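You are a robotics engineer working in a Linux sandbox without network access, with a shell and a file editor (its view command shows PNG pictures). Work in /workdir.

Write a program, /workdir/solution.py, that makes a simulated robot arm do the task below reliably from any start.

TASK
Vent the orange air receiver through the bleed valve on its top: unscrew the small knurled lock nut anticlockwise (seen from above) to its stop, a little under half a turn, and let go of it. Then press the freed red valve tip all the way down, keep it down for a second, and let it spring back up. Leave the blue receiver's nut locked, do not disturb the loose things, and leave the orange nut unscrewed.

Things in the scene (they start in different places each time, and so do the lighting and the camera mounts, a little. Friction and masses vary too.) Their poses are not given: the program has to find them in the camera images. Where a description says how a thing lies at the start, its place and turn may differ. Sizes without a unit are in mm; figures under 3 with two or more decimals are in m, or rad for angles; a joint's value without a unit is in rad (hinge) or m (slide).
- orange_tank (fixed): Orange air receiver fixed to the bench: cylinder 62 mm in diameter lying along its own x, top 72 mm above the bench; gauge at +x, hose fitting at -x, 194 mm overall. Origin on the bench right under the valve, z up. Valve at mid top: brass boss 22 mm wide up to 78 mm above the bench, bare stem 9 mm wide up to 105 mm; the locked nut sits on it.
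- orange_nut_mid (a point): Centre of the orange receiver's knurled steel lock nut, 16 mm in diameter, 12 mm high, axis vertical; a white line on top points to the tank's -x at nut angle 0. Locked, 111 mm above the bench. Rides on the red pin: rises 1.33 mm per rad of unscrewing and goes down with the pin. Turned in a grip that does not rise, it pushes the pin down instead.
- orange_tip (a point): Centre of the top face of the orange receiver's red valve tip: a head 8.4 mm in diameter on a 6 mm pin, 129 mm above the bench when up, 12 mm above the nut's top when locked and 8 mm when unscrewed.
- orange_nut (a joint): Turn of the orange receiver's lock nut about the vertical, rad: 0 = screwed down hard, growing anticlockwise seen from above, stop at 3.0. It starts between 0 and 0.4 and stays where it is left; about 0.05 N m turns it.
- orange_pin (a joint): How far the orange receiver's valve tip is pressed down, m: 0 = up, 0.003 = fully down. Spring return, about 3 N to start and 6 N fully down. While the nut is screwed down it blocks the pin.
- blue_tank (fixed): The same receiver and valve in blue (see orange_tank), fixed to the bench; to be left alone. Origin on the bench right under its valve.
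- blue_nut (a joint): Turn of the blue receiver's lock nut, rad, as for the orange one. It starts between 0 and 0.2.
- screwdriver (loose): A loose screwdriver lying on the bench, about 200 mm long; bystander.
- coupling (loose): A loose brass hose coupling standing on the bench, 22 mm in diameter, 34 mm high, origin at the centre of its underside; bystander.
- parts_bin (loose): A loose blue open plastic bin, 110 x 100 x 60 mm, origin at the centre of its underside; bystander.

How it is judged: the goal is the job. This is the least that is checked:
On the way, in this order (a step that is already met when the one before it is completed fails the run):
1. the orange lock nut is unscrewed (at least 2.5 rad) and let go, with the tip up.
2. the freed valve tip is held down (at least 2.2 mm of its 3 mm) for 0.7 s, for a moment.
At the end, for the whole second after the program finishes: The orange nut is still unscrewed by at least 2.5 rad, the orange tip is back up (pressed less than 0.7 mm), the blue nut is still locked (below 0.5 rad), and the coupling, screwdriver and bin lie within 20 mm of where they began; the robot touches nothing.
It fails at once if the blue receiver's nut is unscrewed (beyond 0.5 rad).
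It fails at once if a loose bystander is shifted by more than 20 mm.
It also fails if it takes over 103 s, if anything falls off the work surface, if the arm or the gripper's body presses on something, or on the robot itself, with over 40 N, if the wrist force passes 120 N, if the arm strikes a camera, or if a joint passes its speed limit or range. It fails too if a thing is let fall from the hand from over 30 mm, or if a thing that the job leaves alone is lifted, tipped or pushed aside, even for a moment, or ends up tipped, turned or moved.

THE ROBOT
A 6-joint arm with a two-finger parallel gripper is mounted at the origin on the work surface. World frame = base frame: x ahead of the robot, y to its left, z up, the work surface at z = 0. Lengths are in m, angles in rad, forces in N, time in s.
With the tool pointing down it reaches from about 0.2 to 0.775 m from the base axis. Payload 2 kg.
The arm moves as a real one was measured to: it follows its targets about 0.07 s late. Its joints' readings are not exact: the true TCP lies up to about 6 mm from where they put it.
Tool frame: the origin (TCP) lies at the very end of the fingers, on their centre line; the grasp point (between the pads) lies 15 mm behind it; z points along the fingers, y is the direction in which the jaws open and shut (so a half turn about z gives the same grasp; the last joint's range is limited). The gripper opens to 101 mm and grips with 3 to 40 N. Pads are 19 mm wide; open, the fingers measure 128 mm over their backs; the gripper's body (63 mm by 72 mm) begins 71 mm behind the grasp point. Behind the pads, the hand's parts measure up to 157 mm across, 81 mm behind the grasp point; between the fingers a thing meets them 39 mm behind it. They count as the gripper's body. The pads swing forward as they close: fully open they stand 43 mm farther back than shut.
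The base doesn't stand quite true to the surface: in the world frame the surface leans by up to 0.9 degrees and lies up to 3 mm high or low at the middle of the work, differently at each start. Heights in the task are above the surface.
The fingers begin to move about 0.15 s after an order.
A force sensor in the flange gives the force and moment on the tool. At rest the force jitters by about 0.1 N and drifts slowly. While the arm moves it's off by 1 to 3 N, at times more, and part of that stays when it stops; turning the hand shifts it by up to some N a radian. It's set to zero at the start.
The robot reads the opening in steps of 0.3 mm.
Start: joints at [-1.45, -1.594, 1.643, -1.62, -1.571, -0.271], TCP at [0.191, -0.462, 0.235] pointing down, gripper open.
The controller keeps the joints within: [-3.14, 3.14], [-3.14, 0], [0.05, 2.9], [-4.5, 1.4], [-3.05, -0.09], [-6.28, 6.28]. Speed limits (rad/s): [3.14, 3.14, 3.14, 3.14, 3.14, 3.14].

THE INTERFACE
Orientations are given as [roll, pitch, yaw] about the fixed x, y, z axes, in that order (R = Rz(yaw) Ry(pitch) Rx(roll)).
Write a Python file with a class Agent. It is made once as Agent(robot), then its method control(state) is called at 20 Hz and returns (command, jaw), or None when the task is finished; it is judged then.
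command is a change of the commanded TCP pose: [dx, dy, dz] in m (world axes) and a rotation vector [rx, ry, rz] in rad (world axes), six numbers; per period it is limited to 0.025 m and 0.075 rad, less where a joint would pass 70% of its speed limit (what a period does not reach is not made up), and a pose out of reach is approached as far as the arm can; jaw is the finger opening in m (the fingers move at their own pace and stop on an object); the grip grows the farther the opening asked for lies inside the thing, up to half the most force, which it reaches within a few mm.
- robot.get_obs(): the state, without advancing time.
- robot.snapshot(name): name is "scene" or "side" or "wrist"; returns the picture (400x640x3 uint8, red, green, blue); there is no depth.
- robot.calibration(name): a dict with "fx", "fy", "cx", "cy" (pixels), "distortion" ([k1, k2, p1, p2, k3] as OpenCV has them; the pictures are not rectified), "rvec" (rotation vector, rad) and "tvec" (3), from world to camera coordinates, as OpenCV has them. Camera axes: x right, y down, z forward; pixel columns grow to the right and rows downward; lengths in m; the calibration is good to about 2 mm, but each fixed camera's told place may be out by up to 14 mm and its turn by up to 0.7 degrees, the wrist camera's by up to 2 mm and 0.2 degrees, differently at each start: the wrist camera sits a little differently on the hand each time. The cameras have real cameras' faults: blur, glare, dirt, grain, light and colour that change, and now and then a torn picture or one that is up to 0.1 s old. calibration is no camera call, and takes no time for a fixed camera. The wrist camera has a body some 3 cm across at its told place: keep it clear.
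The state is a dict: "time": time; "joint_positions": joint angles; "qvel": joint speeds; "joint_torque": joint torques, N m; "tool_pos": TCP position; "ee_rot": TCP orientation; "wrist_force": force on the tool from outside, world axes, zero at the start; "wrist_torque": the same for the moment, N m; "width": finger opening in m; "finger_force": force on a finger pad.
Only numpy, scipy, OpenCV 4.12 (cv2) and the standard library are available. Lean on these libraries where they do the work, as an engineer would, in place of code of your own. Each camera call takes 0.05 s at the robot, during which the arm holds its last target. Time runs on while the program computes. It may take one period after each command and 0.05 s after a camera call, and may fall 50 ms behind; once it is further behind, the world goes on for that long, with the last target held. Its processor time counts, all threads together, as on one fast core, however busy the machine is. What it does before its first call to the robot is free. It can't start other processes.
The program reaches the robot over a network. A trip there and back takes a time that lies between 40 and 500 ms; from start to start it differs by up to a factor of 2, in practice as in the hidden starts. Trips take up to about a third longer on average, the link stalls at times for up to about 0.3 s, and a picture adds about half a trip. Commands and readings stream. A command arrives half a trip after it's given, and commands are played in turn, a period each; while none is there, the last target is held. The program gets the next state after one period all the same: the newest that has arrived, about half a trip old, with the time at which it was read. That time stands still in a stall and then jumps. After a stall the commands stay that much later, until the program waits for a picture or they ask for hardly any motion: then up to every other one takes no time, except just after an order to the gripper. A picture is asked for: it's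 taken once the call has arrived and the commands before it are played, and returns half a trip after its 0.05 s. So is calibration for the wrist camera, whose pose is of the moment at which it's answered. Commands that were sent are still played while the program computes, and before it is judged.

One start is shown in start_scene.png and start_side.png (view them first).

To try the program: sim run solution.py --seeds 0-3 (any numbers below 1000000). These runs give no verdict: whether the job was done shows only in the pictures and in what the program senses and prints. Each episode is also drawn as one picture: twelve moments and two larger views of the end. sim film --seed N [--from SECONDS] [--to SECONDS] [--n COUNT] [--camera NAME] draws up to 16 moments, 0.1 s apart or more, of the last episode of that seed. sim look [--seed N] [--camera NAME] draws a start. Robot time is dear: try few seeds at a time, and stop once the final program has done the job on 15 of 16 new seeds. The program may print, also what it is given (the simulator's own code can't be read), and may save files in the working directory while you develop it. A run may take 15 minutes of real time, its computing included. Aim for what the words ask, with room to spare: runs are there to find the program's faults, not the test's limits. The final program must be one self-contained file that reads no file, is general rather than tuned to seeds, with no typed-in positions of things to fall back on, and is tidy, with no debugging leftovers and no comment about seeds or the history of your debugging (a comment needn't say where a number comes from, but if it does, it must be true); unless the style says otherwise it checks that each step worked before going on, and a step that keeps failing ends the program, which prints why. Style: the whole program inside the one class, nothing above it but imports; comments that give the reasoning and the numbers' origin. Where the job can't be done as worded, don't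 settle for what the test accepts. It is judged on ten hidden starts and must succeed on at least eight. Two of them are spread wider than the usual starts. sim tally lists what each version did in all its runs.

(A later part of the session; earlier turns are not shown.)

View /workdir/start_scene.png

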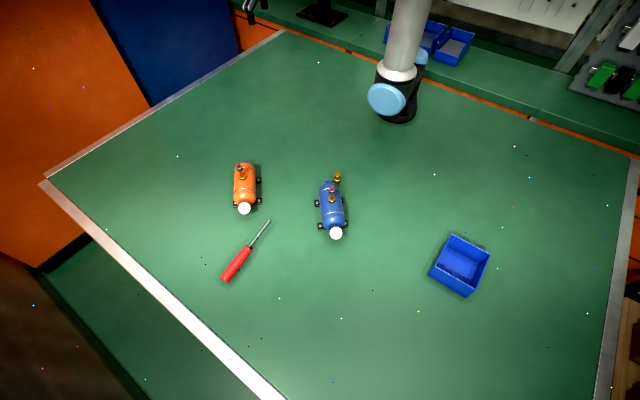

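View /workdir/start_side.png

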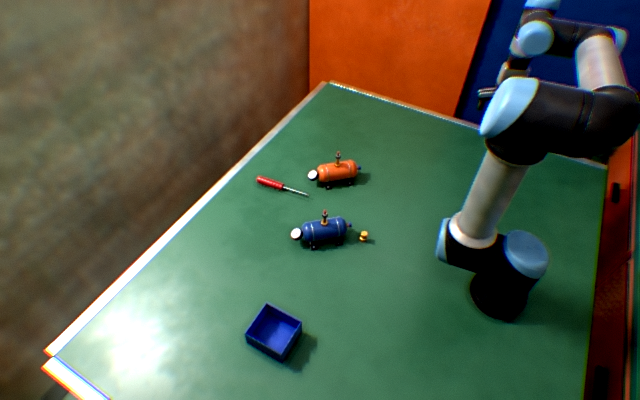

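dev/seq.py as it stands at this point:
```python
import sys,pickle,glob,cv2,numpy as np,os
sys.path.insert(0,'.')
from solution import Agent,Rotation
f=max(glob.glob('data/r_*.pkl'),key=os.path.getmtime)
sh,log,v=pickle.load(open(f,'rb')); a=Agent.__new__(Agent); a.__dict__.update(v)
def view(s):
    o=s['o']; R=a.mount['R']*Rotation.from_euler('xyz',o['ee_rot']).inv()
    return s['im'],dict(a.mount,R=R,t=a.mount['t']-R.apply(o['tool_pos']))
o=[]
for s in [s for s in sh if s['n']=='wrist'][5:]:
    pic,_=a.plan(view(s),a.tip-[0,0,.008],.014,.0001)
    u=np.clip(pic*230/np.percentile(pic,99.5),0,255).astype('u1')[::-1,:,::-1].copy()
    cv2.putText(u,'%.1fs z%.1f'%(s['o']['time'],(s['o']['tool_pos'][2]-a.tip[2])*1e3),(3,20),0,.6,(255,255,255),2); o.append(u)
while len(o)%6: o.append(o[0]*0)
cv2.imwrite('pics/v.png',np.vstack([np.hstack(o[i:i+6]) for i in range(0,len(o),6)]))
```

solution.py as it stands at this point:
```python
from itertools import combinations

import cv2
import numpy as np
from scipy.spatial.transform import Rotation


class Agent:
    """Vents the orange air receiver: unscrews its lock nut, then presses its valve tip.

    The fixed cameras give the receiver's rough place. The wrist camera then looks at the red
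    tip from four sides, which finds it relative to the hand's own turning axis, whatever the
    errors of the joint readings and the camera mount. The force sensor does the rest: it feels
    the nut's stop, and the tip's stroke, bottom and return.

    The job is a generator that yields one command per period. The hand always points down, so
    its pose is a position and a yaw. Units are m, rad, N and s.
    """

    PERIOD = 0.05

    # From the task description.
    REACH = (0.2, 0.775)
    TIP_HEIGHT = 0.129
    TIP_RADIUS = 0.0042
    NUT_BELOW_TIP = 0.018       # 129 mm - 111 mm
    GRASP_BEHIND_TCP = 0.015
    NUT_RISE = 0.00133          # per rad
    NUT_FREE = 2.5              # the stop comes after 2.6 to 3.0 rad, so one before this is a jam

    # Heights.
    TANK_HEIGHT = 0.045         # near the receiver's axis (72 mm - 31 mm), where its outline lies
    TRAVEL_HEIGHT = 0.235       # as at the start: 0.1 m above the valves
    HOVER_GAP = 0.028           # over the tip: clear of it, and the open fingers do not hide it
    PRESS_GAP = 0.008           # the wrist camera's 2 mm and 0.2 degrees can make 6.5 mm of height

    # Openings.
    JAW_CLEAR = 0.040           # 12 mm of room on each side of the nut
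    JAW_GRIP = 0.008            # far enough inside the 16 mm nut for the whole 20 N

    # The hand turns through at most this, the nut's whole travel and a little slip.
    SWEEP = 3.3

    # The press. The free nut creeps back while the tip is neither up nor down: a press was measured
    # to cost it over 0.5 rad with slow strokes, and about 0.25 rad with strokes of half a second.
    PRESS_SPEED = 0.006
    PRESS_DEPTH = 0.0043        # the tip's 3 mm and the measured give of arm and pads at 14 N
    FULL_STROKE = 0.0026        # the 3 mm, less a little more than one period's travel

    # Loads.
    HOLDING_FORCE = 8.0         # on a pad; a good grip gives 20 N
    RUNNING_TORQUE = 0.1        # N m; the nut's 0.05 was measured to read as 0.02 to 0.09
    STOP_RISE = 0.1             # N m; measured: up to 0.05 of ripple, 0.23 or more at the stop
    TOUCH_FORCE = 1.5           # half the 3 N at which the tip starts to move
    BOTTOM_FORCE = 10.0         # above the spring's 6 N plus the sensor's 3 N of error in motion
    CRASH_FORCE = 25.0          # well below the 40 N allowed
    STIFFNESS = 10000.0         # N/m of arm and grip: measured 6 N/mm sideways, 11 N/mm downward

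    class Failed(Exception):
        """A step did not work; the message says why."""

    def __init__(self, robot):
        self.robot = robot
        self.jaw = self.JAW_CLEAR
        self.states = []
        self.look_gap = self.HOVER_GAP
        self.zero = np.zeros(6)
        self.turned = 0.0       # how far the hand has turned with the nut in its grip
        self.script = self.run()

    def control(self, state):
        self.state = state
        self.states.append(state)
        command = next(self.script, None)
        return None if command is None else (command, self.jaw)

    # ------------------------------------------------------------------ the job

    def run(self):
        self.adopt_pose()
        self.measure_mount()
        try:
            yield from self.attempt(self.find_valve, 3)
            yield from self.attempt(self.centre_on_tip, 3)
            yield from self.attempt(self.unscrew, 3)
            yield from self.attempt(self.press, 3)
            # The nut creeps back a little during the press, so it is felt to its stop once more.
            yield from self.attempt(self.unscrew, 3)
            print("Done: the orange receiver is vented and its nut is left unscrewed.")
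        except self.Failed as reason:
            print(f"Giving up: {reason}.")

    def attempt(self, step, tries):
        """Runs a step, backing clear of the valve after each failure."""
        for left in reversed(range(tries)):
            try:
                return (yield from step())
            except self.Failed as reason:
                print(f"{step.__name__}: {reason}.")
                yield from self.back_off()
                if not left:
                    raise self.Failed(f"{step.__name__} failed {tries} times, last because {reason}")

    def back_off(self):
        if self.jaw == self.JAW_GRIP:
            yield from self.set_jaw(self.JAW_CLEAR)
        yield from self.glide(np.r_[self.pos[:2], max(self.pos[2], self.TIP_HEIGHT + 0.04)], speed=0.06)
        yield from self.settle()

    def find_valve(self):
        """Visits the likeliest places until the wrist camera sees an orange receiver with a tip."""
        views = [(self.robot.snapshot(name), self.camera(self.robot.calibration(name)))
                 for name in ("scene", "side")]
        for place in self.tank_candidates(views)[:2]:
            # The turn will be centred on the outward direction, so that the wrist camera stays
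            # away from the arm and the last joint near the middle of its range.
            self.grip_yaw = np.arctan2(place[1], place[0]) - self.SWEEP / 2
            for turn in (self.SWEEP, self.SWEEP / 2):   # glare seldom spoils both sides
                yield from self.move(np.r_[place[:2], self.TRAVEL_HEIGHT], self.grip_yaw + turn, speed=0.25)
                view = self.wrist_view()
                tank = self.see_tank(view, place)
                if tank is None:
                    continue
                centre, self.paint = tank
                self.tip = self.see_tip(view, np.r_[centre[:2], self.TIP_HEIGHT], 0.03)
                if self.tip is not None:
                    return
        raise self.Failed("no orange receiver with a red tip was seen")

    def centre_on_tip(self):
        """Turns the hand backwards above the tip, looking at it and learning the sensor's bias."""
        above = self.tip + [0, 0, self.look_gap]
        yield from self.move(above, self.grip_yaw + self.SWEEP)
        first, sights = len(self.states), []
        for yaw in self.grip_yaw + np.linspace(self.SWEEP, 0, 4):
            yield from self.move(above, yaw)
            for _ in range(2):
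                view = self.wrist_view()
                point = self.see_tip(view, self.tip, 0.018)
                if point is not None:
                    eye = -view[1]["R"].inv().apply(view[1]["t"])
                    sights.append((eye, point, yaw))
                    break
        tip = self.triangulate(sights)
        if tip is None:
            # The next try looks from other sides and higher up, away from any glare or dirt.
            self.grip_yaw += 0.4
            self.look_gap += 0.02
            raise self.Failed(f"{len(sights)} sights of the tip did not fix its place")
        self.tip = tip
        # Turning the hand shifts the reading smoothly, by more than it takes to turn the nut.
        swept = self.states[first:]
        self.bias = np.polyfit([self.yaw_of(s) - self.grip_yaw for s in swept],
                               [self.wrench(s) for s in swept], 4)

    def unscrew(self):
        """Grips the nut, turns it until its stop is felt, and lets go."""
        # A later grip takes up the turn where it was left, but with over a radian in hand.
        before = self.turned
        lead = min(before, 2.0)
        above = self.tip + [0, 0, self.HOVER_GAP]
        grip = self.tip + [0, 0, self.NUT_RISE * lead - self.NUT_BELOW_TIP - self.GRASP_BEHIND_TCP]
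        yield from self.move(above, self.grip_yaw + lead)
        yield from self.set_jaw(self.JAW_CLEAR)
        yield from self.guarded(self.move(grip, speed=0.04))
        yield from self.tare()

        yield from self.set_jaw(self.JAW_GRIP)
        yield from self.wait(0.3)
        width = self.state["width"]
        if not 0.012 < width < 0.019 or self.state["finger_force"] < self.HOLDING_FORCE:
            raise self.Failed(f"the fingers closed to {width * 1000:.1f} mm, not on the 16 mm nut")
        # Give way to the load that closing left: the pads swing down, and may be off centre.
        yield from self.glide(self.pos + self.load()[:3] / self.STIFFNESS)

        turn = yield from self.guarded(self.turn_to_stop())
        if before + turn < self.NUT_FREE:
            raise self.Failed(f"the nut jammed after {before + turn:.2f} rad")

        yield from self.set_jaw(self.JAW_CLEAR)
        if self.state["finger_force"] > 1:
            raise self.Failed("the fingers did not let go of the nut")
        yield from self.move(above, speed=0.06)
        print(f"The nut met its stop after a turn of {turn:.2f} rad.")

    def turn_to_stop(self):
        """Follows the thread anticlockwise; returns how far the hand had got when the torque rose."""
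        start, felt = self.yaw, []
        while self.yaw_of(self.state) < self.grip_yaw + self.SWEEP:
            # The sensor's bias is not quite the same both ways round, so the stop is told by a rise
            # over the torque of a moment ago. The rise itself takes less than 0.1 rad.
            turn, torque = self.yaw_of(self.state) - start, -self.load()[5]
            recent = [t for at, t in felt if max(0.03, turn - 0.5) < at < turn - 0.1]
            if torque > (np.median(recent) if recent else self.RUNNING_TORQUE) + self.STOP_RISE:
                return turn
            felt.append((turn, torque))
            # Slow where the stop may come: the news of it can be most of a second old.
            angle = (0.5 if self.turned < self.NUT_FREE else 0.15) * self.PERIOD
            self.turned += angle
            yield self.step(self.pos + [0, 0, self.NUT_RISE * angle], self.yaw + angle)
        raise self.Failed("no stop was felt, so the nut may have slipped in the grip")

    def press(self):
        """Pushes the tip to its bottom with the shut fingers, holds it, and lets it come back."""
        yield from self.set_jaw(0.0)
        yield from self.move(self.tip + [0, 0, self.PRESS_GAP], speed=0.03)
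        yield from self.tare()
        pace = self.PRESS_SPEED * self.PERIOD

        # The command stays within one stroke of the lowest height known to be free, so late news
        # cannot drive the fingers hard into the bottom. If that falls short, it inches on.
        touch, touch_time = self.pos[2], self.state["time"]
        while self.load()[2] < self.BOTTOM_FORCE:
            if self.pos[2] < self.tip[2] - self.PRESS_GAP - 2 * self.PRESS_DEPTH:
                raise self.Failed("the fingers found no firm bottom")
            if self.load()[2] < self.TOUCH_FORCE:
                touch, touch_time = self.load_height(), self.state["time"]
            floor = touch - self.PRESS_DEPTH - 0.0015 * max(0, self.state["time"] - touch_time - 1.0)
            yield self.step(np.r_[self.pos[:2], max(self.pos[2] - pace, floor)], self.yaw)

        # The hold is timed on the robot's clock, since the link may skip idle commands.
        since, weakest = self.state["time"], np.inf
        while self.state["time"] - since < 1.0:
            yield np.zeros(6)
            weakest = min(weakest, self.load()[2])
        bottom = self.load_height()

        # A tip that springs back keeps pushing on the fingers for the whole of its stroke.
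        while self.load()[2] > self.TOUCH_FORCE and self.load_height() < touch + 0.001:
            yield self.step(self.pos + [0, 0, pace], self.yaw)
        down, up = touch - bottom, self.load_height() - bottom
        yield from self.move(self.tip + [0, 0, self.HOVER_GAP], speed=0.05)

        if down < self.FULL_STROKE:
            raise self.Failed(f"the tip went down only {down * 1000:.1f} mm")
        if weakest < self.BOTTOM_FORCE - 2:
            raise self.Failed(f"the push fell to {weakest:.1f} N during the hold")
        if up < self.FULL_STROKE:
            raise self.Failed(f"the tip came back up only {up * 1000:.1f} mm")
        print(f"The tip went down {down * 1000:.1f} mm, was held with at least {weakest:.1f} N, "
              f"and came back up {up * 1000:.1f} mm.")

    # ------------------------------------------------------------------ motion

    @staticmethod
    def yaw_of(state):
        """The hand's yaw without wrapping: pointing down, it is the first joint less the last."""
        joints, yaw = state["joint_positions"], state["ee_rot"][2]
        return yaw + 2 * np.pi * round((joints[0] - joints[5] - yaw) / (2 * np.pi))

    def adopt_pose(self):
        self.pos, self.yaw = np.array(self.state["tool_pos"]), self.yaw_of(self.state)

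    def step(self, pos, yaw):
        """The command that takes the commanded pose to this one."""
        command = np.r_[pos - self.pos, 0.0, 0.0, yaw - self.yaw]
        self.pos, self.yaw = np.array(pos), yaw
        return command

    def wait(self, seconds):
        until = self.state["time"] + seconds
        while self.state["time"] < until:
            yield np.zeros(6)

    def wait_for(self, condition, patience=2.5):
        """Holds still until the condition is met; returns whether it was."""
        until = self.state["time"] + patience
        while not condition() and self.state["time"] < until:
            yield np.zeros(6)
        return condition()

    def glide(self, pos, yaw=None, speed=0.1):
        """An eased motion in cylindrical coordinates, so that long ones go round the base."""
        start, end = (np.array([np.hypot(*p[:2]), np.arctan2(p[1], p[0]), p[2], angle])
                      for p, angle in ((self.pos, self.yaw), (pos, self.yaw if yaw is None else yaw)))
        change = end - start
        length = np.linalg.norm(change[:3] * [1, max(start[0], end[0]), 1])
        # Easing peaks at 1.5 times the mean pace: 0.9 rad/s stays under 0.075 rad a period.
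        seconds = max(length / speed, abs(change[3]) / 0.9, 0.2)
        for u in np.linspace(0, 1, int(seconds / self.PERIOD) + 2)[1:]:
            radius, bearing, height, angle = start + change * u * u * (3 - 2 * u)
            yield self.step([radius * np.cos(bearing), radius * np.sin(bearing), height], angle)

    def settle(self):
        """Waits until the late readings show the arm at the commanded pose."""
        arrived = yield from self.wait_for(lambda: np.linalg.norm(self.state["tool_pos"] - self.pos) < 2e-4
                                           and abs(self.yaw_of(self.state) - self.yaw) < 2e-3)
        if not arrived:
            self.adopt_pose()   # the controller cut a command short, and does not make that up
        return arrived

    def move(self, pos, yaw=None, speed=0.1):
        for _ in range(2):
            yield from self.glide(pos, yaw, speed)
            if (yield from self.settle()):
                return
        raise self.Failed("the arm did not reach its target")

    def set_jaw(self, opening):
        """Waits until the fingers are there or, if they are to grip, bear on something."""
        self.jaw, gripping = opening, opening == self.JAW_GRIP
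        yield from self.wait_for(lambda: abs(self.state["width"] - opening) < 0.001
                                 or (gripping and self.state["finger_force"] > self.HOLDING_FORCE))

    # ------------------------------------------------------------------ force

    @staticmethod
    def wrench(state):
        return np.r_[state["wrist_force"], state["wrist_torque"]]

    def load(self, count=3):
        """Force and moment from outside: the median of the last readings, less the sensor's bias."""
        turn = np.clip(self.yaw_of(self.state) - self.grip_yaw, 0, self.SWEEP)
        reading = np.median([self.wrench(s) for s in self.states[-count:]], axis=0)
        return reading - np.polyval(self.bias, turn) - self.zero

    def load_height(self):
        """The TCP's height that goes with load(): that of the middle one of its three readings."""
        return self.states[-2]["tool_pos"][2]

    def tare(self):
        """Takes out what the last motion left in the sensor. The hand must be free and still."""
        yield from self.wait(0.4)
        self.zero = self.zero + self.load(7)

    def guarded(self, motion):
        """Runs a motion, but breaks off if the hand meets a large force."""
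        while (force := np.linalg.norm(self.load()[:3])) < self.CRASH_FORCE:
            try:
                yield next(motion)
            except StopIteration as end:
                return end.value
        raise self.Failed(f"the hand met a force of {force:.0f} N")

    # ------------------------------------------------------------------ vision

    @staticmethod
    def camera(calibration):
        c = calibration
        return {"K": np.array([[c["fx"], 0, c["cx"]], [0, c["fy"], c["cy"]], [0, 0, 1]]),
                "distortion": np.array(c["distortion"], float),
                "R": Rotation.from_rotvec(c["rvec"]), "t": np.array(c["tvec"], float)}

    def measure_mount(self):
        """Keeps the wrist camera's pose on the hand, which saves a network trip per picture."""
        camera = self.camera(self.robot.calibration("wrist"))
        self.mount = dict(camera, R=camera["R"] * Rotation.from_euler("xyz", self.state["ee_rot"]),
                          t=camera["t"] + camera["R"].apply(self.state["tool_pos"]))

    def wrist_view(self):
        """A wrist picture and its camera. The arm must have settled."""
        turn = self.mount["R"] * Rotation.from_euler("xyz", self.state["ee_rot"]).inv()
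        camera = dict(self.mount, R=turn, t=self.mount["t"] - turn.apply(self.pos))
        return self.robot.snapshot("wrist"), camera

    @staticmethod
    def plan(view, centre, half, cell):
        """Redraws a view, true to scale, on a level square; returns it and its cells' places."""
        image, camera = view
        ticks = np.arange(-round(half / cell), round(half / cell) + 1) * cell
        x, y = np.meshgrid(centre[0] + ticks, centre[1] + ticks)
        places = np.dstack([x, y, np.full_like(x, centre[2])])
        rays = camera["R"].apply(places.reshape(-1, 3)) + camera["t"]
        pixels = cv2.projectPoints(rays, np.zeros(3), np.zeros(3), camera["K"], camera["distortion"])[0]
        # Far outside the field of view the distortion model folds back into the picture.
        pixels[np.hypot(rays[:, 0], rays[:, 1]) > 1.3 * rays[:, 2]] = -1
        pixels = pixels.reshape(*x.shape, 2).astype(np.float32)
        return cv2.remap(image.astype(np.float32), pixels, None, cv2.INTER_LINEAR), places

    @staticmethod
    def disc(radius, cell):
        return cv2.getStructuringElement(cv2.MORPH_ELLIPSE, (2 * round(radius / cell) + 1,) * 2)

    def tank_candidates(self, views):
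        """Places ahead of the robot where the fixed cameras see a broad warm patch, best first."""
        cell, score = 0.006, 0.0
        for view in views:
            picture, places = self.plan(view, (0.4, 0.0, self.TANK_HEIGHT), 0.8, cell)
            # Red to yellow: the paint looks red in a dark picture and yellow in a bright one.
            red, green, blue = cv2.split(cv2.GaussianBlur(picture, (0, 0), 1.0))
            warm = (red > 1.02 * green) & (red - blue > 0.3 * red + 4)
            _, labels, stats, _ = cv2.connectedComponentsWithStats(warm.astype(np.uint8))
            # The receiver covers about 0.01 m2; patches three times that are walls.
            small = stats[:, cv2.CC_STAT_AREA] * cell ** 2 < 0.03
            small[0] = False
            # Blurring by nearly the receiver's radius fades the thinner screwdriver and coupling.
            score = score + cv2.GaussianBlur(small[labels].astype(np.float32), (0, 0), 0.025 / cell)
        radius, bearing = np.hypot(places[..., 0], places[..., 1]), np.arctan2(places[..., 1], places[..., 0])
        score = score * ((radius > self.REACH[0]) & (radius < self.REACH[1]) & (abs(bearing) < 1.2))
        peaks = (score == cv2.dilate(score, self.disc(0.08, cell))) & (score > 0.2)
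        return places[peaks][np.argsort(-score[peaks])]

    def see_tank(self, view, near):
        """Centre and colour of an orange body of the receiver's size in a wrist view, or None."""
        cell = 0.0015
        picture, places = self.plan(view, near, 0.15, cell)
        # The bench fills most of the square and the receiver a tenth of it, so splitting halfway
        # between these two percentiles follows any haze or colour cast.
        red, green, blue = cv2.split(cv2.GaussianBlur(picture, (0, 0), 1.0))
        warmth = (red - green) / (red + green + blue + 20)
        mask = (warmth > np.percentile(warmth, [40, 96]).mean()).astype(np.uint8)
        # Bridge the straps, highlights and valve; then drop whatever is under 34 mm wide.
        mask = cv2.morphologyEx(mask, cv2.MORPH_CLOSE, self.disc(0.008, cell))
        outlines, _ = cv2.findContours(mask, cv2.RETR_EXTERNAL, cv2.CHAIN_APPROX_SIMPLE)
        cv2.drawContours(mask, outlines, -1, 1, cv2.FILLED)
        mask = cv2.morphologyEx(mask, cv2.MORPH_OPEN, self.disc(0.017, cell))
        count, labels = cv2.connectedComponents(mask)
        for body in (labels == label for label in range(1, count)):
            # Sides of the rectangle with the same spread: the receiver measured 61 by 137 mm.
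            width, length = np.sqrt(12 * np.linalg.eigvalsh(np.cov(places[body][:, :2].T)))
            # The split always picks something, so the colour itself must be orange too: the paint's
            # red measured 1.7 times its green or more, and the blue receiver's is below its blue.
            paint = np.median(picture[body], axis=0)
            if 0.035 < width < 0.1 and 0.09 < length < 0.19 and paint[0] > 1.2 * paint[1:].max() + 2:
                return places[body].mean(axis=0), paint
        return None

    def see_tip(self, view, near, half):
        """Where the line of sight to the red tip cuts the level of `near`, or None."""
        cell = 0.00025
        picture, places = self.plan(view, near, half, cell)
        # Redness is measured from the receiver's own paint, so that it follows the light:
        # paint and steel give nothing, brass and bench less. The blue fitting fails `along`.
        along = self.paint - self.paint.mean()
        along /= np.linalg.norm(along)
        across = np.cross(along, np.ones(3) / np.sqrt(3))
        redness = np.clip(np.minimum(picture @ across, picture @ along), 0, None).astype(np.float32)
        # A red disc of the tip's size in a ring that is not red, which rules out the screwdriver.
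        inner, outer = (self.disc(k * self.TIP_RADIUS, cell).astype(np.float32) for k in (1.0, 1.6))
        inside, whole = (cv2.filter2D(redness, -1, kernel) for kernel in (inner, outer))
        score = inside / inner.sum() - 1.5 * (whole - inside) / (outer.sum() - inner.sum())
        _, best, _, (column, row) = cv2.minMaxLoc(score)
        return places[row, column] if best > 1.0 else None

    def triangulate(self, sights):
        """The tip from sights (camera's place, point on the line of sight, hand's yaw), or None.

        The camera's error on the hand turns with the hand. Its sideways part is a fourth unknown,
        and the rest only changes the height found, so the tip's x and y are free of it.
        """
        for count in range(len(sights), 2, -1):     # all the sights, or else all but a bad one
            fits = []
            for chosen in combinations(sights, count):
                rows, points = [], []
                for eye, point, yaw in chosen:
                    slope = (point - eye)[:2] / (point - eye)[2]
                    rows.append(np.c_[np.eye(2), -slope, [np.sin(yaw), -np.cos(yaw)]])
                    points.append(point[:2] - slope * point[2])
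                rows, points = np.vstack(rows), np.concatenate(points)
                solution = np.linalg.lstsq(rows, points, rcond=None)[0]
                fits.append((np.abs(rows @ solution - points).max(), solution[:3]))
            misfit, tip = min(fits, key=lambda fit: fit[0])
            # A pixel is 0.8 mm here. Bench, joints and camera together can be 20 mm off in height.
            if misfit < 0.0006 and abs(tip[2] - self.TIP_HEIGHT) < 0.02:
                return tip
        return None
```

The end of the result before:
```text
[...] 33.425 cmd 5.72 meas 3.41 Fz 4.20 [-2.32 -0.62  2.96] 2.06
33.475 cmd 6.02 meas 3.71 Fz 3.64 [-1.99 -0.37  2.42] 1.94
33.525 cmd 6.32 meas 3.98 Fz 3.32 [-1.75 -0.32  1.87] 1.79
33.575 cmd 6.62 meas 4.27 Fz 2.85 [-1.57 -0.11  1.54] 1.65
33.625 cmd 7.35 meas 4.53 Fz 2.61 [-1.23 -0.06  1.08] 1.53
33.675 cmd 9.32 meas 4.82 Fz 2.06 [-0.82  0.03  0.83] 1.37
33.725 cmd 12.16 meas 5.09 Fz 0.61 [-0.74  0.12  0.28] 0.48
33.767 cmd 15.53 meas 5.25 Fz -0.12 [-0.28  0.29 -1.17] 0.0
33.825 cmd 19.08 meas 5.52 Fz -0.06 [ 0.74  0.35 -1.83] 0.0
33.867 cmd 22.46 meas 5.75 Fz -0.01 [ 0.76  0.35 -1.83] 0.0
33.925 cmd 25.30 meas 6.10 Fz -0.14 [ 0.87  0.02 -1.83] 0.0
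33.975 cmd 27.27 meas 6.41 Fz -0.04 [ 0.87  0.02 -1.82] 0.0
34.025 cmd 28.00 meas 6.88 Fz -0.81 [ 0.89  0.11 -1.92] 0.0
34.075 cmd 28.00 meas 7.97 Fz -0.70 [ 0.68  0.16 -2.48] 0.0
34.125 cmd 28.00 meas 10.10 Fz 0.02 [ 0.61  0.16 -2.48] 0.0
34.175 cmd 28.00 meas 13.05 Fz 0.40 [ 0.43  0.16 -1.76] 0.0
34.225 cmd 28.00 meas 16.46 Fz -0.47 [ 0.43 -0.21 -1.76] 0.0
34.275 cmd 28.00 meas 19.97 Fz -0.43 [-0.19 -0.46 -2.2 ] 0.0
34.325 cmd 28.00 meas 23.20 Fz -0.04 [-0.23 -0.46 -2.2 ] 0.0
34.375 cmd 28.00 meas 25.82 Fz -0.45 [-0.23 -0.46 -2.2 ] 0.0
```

```bash
cd /workdir; python3 - <<'EOF'
import pickle,glob,numpy as np
for f in sorted(glob.glob('data/r_*.pkl')):
    sh,log,v=pickle.load(open(f,'rb'))
    P=[l for l in log if l['jaw']==0 and l['width']<.001]
    ff=np.array([l['finger_force'] for l in P]); z=np.array([l['tool_pos'][2] for l in P]); i=np.argmax(ff>.5)
    print(f,'free max',ff[z>z[i]+.0006].max(),'first',ff[i:i+3].round(2),'max',ff.max().round(1),'touch-tip %.1f'%((z[i]-v['tip'][2])*1e3))
s=open('solution.py').read()
s=s.replace('''            if self.load()[2] < self.TOUCH_FORCE:
                touch, touch_time = self.load_height(), self.state["time"]
''','''            if not self.touching():
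                touch, touch_time = self.height(), self.state["time"]
''')
s=s.replace("bottom = self.load_height()","bottom = self.height()")
s=s.replace("while self.load()[2] > self.TOUCH_FORCE and self.load_height() < touch + 0.001:","while self.touching() and self.height() < touch + 0.001:")
s=s.replace("self.load_height() - bottom","self.height() - bottom")
a=s.index("    def load_height"); b=s.index("    def tare")
s=s[:a]+'''    def touching(self):
        """Told by the pads: the wrist sensor's zero can wander by nearly the tip's 3 N in a stroke."""
        return self.state["finger_force"] > self.TOUCH_FORCE

'''+s[b:]
s=s.replace('''    def adopt_pose(self):''','''    def height(self):
        return self.state["tool_pos"][2]

    def adopt_pose(self):''')
s=s.replace('''        if self.state["finger_force"] > 1:
''','''        if self.touching():
''')
s=s.replace('''    TOUCH_FORCE = 1.5           # half the 3 N at which the tip starts to move
''','').replace('''    HOLDING_FORCE =''','''    TOUCH_FORCE = 0.5           # on a pad; the two pads share the 3 N at which the tip starts to move
    HOLDING_FORCE =''')
s=s.replace("PRESS_GAP = 0.008 ","PRESS_GAP = 0.010 ")
s=s.replace('''The force sensor does the rest: it feels
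    the nut's stop''','''The force sensors do the rest: they feel
    the nut's stop''')
open('solution.py','w').write(s)
EOF
grep -n "load_height" solution.py; md5sum solution.py; sim run solution.py --seeds 300-307 | grep -v drawn
```

```text
data/r_21568.pkl free max 0.0 first [1.36 1.45 1.59] max 7.1 touch-tip 0.5
data/r_24757.pkl free max 0.0 first [1.33 1.43 1.57] max 6.5 touch-tip 2.5
data/r_34549.pkl free max 0.0 first [1.37 1.47 1.64] max 8.0 touch-tip 0.6
data/r_74461.pkl free max 0.0 first [0.73 1.42 1.55] max 9.1 touch-tip 0.2
data/r_84480.pkl free max 0.0 first [1.33 1.43 1.55] max 6.2 touch-tip 5.0
37e8b3e4f2db927751e8a67b354bfb02  solution.py
seed 300: ran (47.13 s)
  peaks (forces smoothed over 0.04 s; joint_speed as a share of its limit): {'wrist_N': 12.73, 'joint_speed': 0.42}
  printed:
    The nut met its stop after a turn of 2.78 rad.
    The tip went down 3.3 mm, was held with at least 12.0 N, and came back up 3.4 mm.
    The nut met its stop after a turn of 0.29 rad.
    Done: the orange receiver is vented and its nut is left unscrewed.
seed 301: ran (43.71 s, 0.08 s of it while the program computed)
  peaks (forces smoothed over 0.04 s; joint_speed as a share of its limit): {'wrist_N': 12.32, 'joint_speed': 0.42}
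  printed:
    The nut met its stop after a turn of 2.98 rad.
    The tip went down 3.4 mm, was held with at least 11.5 N, and came back up 3.4 mm.
    The nut met its stop after a turn of 0.27 rad.
    Done: the orange receiver is vented and its nut is left unscrewed.
seed 302: ran (43.85 s, 0.06 s of it while the program computed)
  peaks (forces smoothed over 0.04 s; joint_speed as a share of its limit): {'wrist_N': 12.91, 'joint_speed': 0.42}
  printed:
    The nut met its stop after a turn of 2.78 rad.
    The tip went down 3.6 mm, was held with at least 10.5 N, and came back up 3.4 mm.
    The nut met its stop after a turn of 0.26 rad.
    Done: the orange receiver is vented and its nut is left unscrewed.
seed 303: ran (43.98 s, 0.06 s of it while the program computed)
  peaks (forces smoothed over 0.04 s; joint_speed as a share of its limit): {'wrist_N': 10.63, 'joint_speed': 0.42}
  printed:
    The nut met its stop after a turn of 2.78 rad.
    The tip went down 3.4 mm, was held with at least 10.0 N, and came back up 3.3 mm.
    The nut met its stop after a turn of 0.28 rad.
    Done: the orange receiver is vented and its nut is left unscrewed.
seed 304: ran (51.3 s, 0.05 s of it while the program computed)
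  peaks (forces smoothed over 0.04 s; joint_speed as a share of its limit): {'wrist_N': 15.81, 'joint_speed': 0.42}
  printed:
    The nut met its stop after a turn of 3.03 rad.
    The tip went down 3.6 mm, was held with at least 10.8 N, and came back up 3.5 mm.
    The nut met its stop after a turn of 0.35 rad.
    Done: the orange receiver is vented and its nut is left unscrewed.
seed 305: ran (45.6 s)
  peaks (forces smoothed over 0.04 s; joint_speed as a share of its limit): {'wrist_N': 13.15, 'joint_speed': 0.42}
  printed:
    The nut met its stop after a turn of 2.88 rad.
    The tip went down 3.4 mm, was held with at least 11.0 N, and came back up 3.4 mm.
    The nut met its stop after a turn of 0.28 rad.
    Done: the orange receiver is vented and its nut is left unscrewed.
seed 306: ran (46.06 s, 0.07 s of it while the program computed)
  peaks (forces smoothed over 0.04 s; joint_speed as a share of its limit): {'wrist_N': 15.47, 'joint_speed': 0.42}
  printed:
    The nut met its stop after a turn of 2.99 rad.
    The tip went down 3.5 mm, was held with at least 11.3 N, and came back up 3.5 mm.
    The nut met its stop after a turn of 0.34 rad.
    Done: the orange receiver is vented and its nut is left unscrewed.
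seed 307: ran (44.12 s, 0.07 s of it while the program computed)
  peaks (forces smoothed over 0.04 s; joint_speed as a share of its limit): {'wrist_N': 14.75, 'joint_speed': 0.42}
  printed:
    The nut met its stop after a turn of 3.00 rad.
    The tip went down 3.5 mm, was held with at least 13.7 N, and came back up 3.5 mm.
    The nut met its stop after a turn of 0.26 rad.
    Done: the orange receiver is vented and its nut is left unscrewed.
8 run
```

```bash
cd /workdir; sim run solution.py --seeds 308-315 | grep -v drawn; python3 - <<'EOF'
import cv2,glob,numpy as np
o=[];sc=[]
for s in range(300,316):
    im=cv2.imread(glob.glob(f'pics/film_*_{s}.png')[0])
    w=im[675:,:600]
    c=cv2.resize(w[105:265,220:380],None,fx=2.8,fy=2.8,interpolation=cv2.INTER_CUBIC); cv2.putText(c,str(s),(5,25),0,.8,(255,255,255),2); o.append(c)
    a,b=im[0:225,0:300],im[450:675,900:1200]; sc.append(np.hstack([a,b]))
cv2.imwrite('pics/ends.png',np.vstack([np.hstack(o[i:i+4]) for i in range(0,16,4)]))
sc+=[sc[0]*0]*2
cv2.imwrite('pics/ba.png',np.vstack([np.hstack(sc[i:i+3]) for i in range(0,18,3)]))
EOF
```

View /workdir/pics/ends.png

View /workdir/pics/ba.png

```text
seed 308: ran (40.87 s, 0.07 s of it while the program computed)
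  peaks (forces smoothed over 0.04 s; joint_speed as a share of its limit): {'wrist_N': 10.67, 'joint_speed': 0.42}
  printed:
    The nut met its stop after a turn of 2.93 rad.
    The tip went down 3.4 mm, was held with at least 10.8 N, and came back up 3.3 mm.
    The nut met its stop after a turn of 0.26 rad.
    Done: the orange receiver is vented and its nut is left unscrewed.
seed 309: ran (46.09 s, 0.09 s of it while the program computed)
  peaks (forces smoothed over 0.04 s; joint_speed as a share of its limit): {'wrist_N': 20.19, 'joint_speed': 0.42}
  printed:
    The nut met its stop after a turn of 2.91 rad.
    The tip went down 3.5 mm, was held with at least 18.0 N, and came back up 3.4 mm.
    The nut met its stop after a turn of 0.28 rad.
    Done: the orange receiver is vented and its nut is left unscrewed.
seed 310: ran (46.64 s, 0.07 s of it while the program computed)
  peaks (forces smoothed over 0.04 s; joint_speed as a share of its limit): {'wrist_N': 12.7, 'joint_speed': 0.42}
  printed:
    The nut met its stop after a turn of 2.80 rad.
    The tip went down 3.5 mm, was held with at least 11.3 N, and came back up 3.4 mm.
    The nut met its stop after a turn of 0.27 rad.
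    Done: the orange receiver is vented and its nut is left unscrewed.
seed 311: ran (47.93 s, 0.07 s of it while the program computed)
  peaks (forces smoothed over 0.04 s; joint_speed as a share of its limit): {'wrist_N': 14.39, 'joint_speed': 0.42}
  printed:
    The nut met its stop after a turn of 3.01 rad.
    The tip went down 3.4 mm, was held with at least 13.5 N, and came back up 3.4 mm.
    The nut met its stop after a turn of 0.28 rad.
    Done: the orange receiver is vented and its nut is left unscrewed.
seed 312: ran (43.58 s)
  peaks (forces smoothed over 0.04 s; joint_speed as a share of its limit): {'wrist_N': 15.84, 'joint_speed': 0.42}
  printed:
    The nut met its stop after a turn of 2.85 rad.
    The tip went down 3.4 mm, was held with at least 14.1 N, and came back up 3.4 mm.
    The nut met its stop after a turn of 0.28 rad.
    Done: the orange receiver is vented and its nut is left unscrewed.
seed 313: ran (41.48 s)
  peaks (forces smoothed over 0.04 s; joint_speed as a share of its limit): {'wrist_N': 18.09, 'joint_speed': 0.42}
  printed:
    The nut met its stop after a turn of 2.65 rad.
    The tip went down 3.4 mm, was held with at least 16.2 N, and came back up 3.6 mm.
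    The nut met its stop after a turn of 0.27 rad.
    Done: the orange receiver is vented and its nut is left unscrewed.
seed 314: ran (50.49 s)
  peaks (forces smoothed over 0.04 s; joint_speed as a share of its limit): {'wrist_N': 11.27, 'joint_speed': 0.43}
  printed:
    The nut met its stop after a turn of 2.84 rad.
    The tip went down 3.5 mm, was held with at least 10.1 N, and came back up 3.4 mm.
    The nut met its stop after a turn of 0.28 rad.
    Done: the orange receiver is vented and its nut is left unscrewed.
seed 315: ran (45.51 s, 0.06 s of it while the program computed)
  peaks (forces smoothed over 0.04 s; joint_speed as a share of its limit): {'wrist_N': 15.47, 'joint_speed': 0.42}
  printed:
    The nut met its stop after a turn of 2.64 rad.
    The tip went down 3.5 mm, was held with at least 14.1 N, and came back up 3.4 mm.
    The nut met its stop after a turn of 0.28 rad.
    Done: the orange receiver is vented and its nut is left unscrewed.
8 run
```

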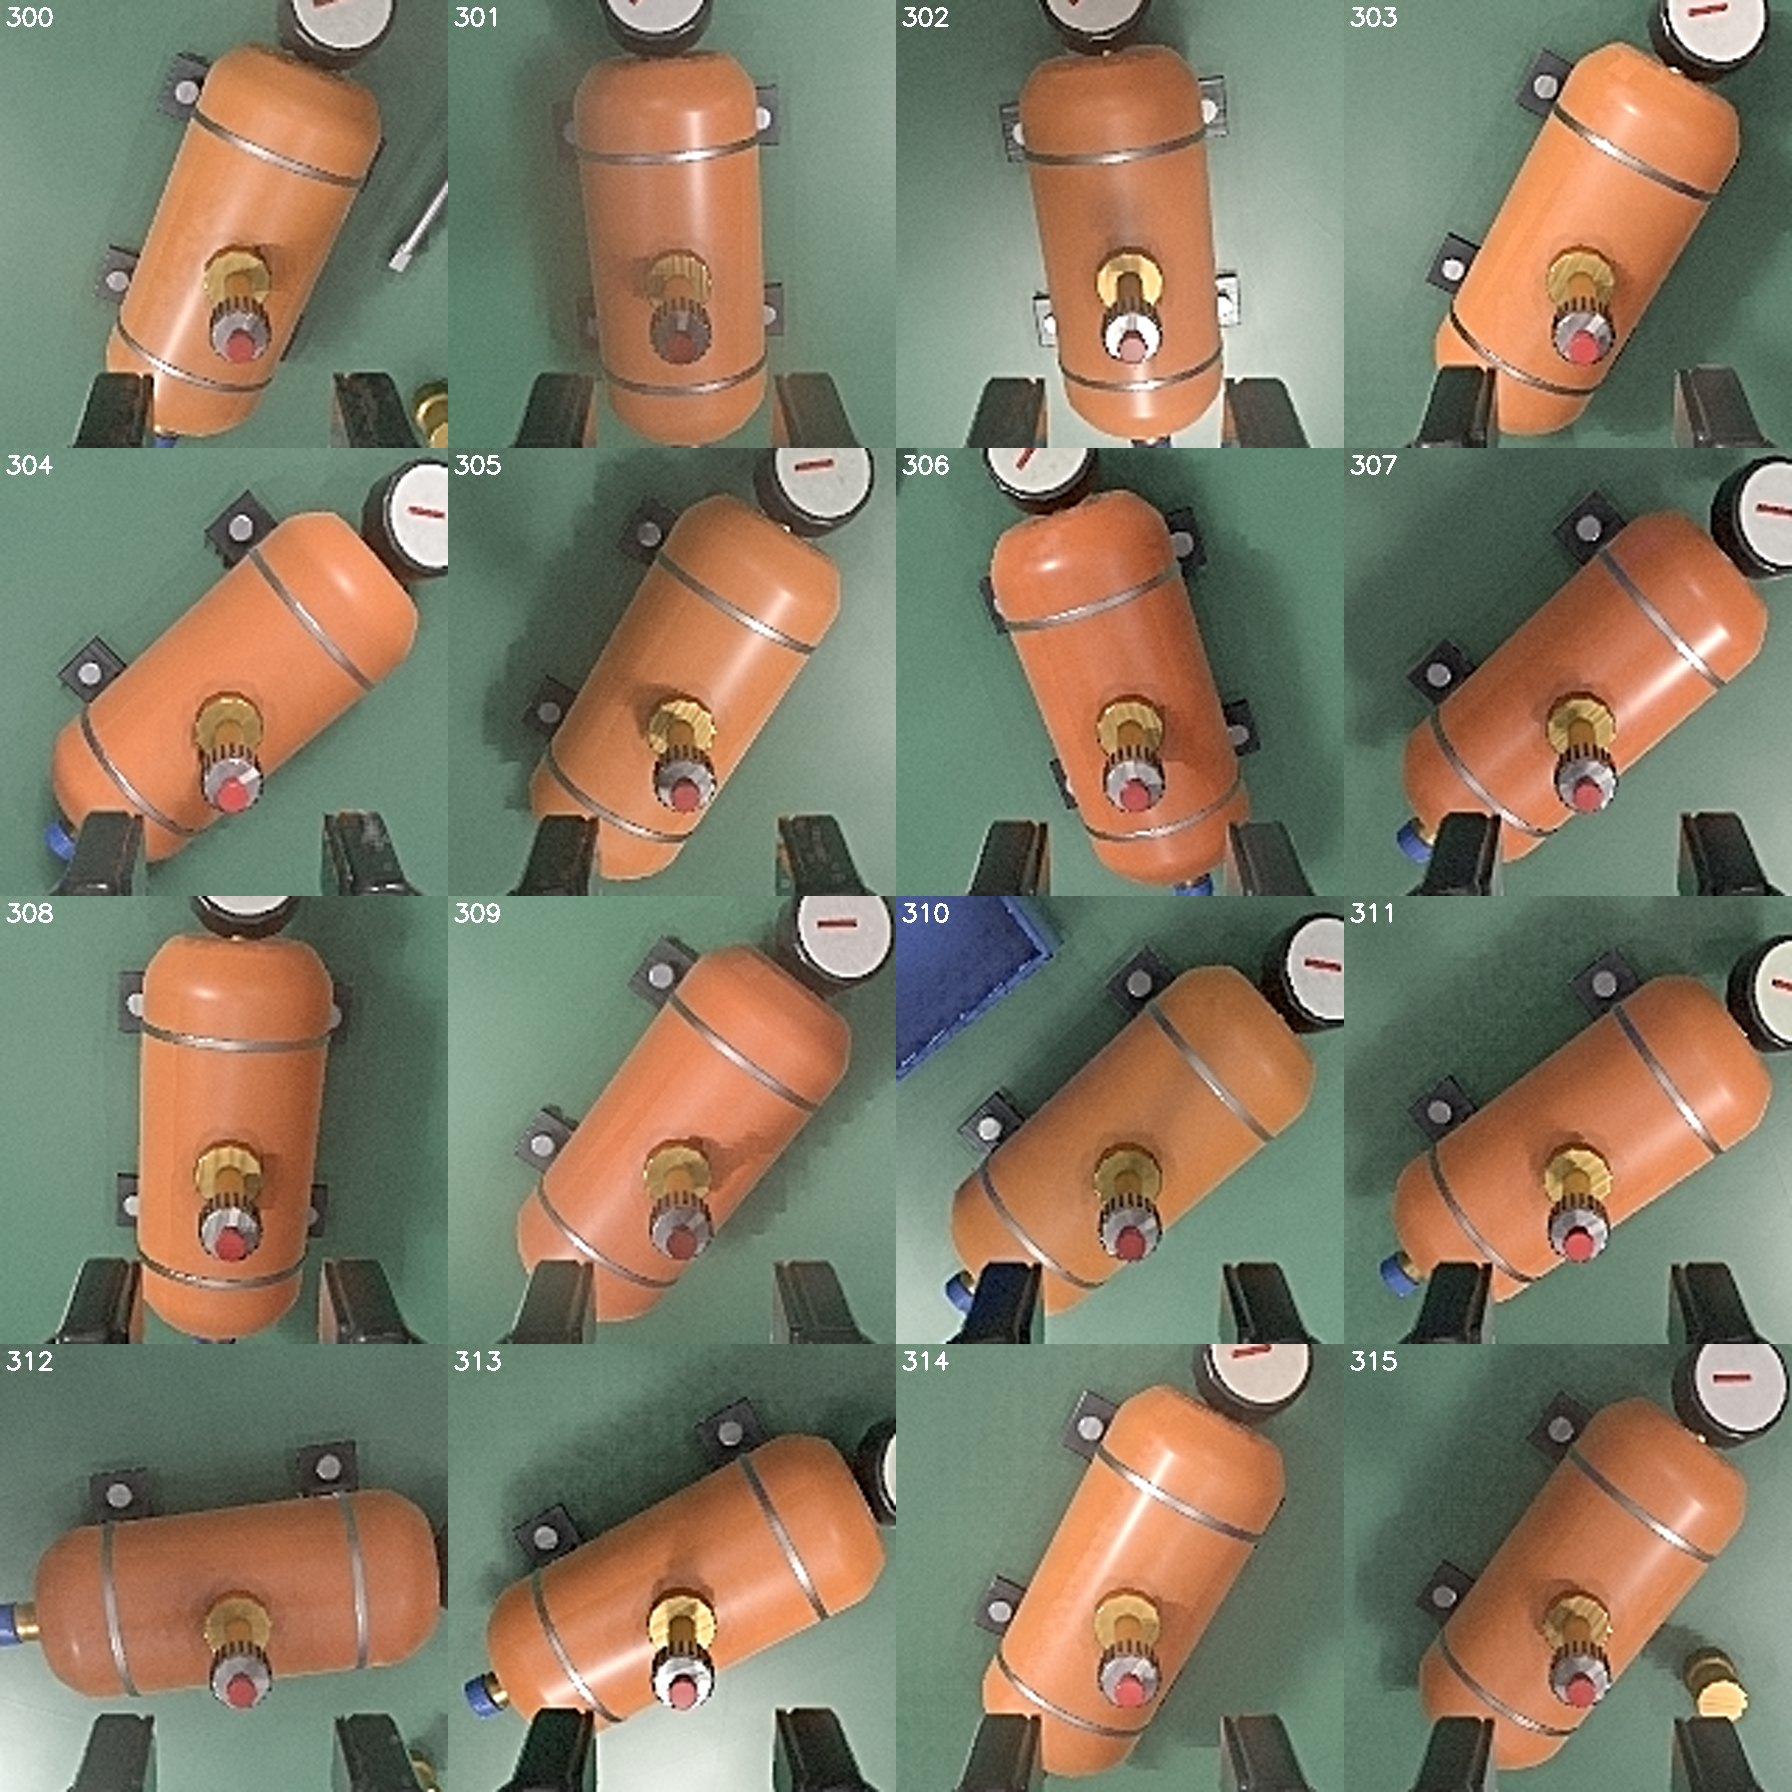

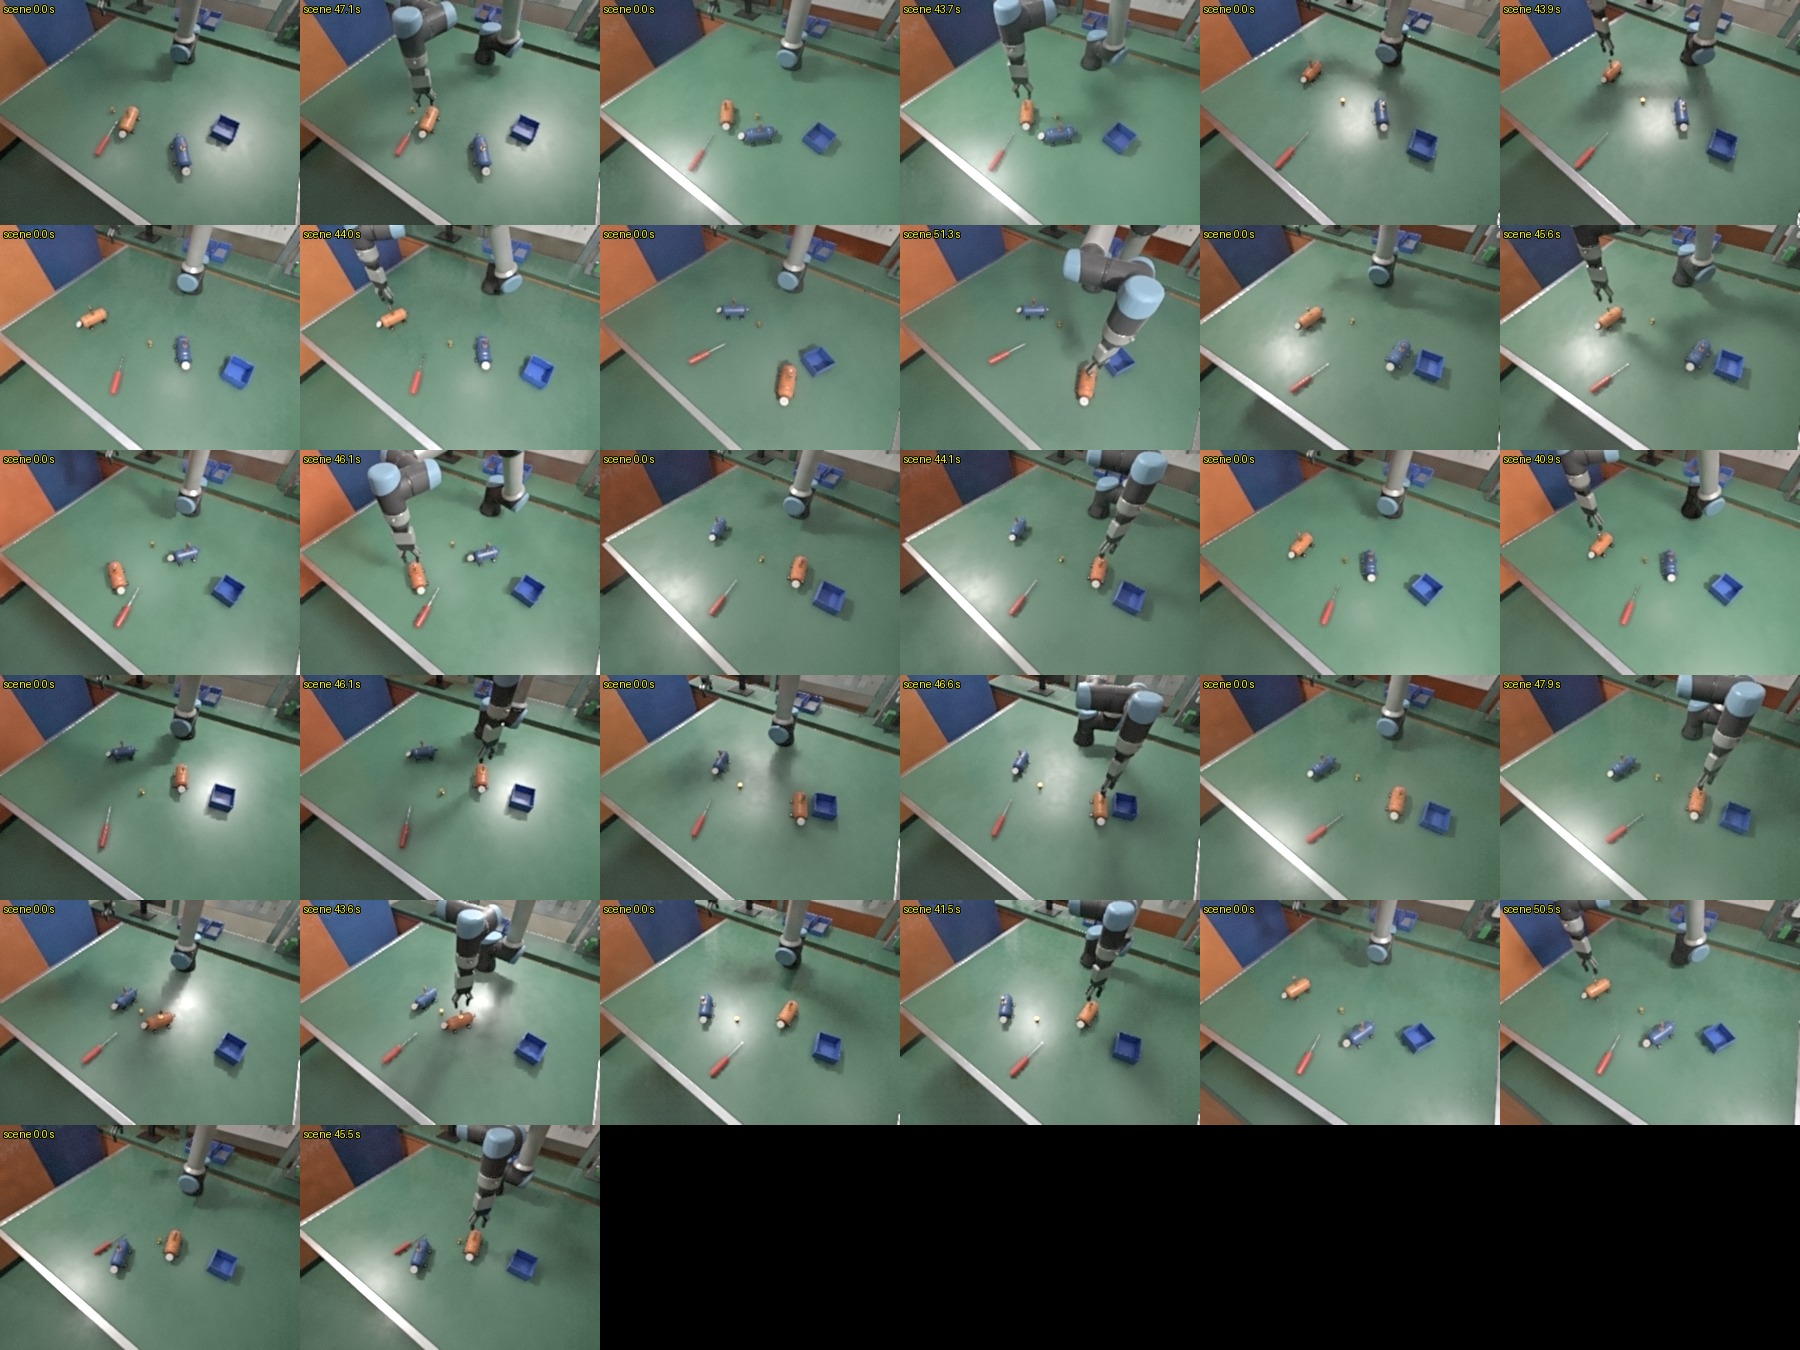

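```bash
cd /workdir; md5sum solution.py; sed -n 1,62p solution.py; grep -n -i -E "seed|debug|open\(|pickle" solution.py; sim tally
```

```text
37e8b3e4f2db927751e8a67b354bfb02  solution.py
from itertools import combinations

import cv2
import numpy as np
from scipy.spatial.transform import Rotation


class Agent:
    """Vents the orange air receiver: unscrews its lock nut, then presses its valve tip.

    The fixed cameras give the receiver's rough place. The wrist camera then looks at the red
    tip from four sides, which finds it relative to the hand's own turning axis, whatever the
    errors of the joint readings and the camera mount. The force sensors do the rest: they feel
    the nut's stop, and the tip's stroke, bottom and return.

    The job is a generator that yields one command per period. The hand always points down, so
    its pose is a position and a yaw. Units are m, rad, N and s.
    """

    PERIOD = 0.05

    # From the task description.
    REACH = (0.2, 0.775)
    TIP_HEIGHT = 0.129
    TIP_RADIUS = 0.0042
    NUT_BELOW_TIP = 0.018       # 129 mm - 111 mm
    GRASP_BEHIND_TCP = 0.015
    NUT_RISE = 0.00133          # per rad
    NUT_FREE = 2.5              # the stop comes after 2.6 to 3.0 rad, so one before this is a jam

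    # Heights.
    TANK_HEIGHT = 0.045         # near the receiver's axis (72 mm - 31 mm), where its outline lies
    TRAVEL_HEIGHT = 0.235       # as at the start: 0.1 m above the valves
    HOVER_GAP = 0.028           # over the tip: clear of it, and the open fingers do not hide it
    PRESS_GAP = 0.010           # the wrist camera's 2 mm and 0.2 degrees can make 6.5 mm of height

    # Openings.
    JAW_CLEAR = 0.040           # 12 mm of room on each side of the nut
    JAW_GRIP = 0.008            # far enough inside the 16 mm nut for the whole 20 N

    # The hand turns through at most this, the nut's whole travel and a little slip.
    SWEEP = 3.3

    # The press. The free nut creeps back while the tip is neither up nor down: a press was measured
    # to cost it over 0.5 rad with slow strokes, and about 0.25 rad with strokes of half a second.
    PRESS_SPEED = 0.006
    PRESS_DEPTH = 0.0043        # the tip's 3 mm and the measured give of arm and pads at 14 N
    FULL_STROKE = 0.0026        # the 3 mm, less a little more than one period's travel

    # Loads.
    TOUCH_FORCE = 0.5           # on a pad; the two pads share the 3 N at which the tip starts to move
    HOLDING_FORCE = 8.0         # on a pad; a good grip gives 20 N
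    RUNNING_TORQUE = 0.1        # N m; the nut's 0.05 was measured to read as 0.02 to 0.09
    STOP_RISE = 0.1             # N m; measured: up to 0.05 of ripple, 0.23 or more at the stop
    BOTTOM_FORCE = 10.0         # above the spring's 6 N plus the sensor's 3 N of error in motion
    CRASH_FORCE = 25.0          # well below the 40 N allowed
    STIFFNESS = 10000.0         # N/m of arm and grip: measured 6 N/mm sideways, 11 N/mm downward

    class Failed(Exception):
        """A step did not work; the message says why."""

    def __init__(self, robot):
versions 1-1: 1 runs
version 2, dev/exp2.py: 1 runs, on seeds 2; peak wrist force 15 N, highest fall 0 mm, largest shift of a thing to be left alone 0 mm
version 3, dev/logged.py: 4 runs, on seeds 4-7; peak wrist force 15 N, highest fall 0 mm, largest shift of a thing to be left alone 0 mm
version 4, dev/logged.py: 4 runs, on seeds 9-12; peak wrist force 14 N, highest fall 0 mm, largest shift of a thing to be left alone 0 mm
version 5, dev/logged_after.py: 2 runs, on seeds 9-10; peak wrist force 13 N, highest fall 0 mm, largest shift of a thing to be left alone 0 mm
version 6, dev/exp3.py: 1 runs, on seeds 2; peak wrist force 16 N, highest fall 0 mm, largest shift of a thing to be left alone 0 mm
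version 7, dev/logged_after.py: 3 runs, on seeds 8-10; peak wrist force 0 N, highest fall 0 mm, largest shift of a thing to be left alone 0 mm
version 8, dev/logged_after.py: 3 runs, on seeds 8-10; peak wrist force 17 N, highest fall 0 mm, largest shift of a thing to be left alone 0 mm
version 9, solution.py: 4 runs, on seeds 100-103; peak wrist force 19 N, highest fall 0 mm, largest shift of a thing to be left alone 0 mm
version 10, dev/logged.py: 1 runs, on seeds 101; peak wrist force 19 N, highest fall 0 mm, largest shift of a thing to be left alone 0 mm
version 11, solution.py: 8 runs, on seeds 200-207; peak wrist force 21 N, highest fall 0 mm, largest shift of a thing to be left alone 0 mm
version 12, dev/logged.py: 1 runs, on seeds 206; peak wrist force 13 N, highest fall 0 mm, largest shift of a thing to be left alone 0 mm
version 13, solution.py as it stands: 16 runs, on seeds 300-315; peak wrist force 20 N, highest fall 0 mm, largest shift of a thing to be left alone 0 mm
```

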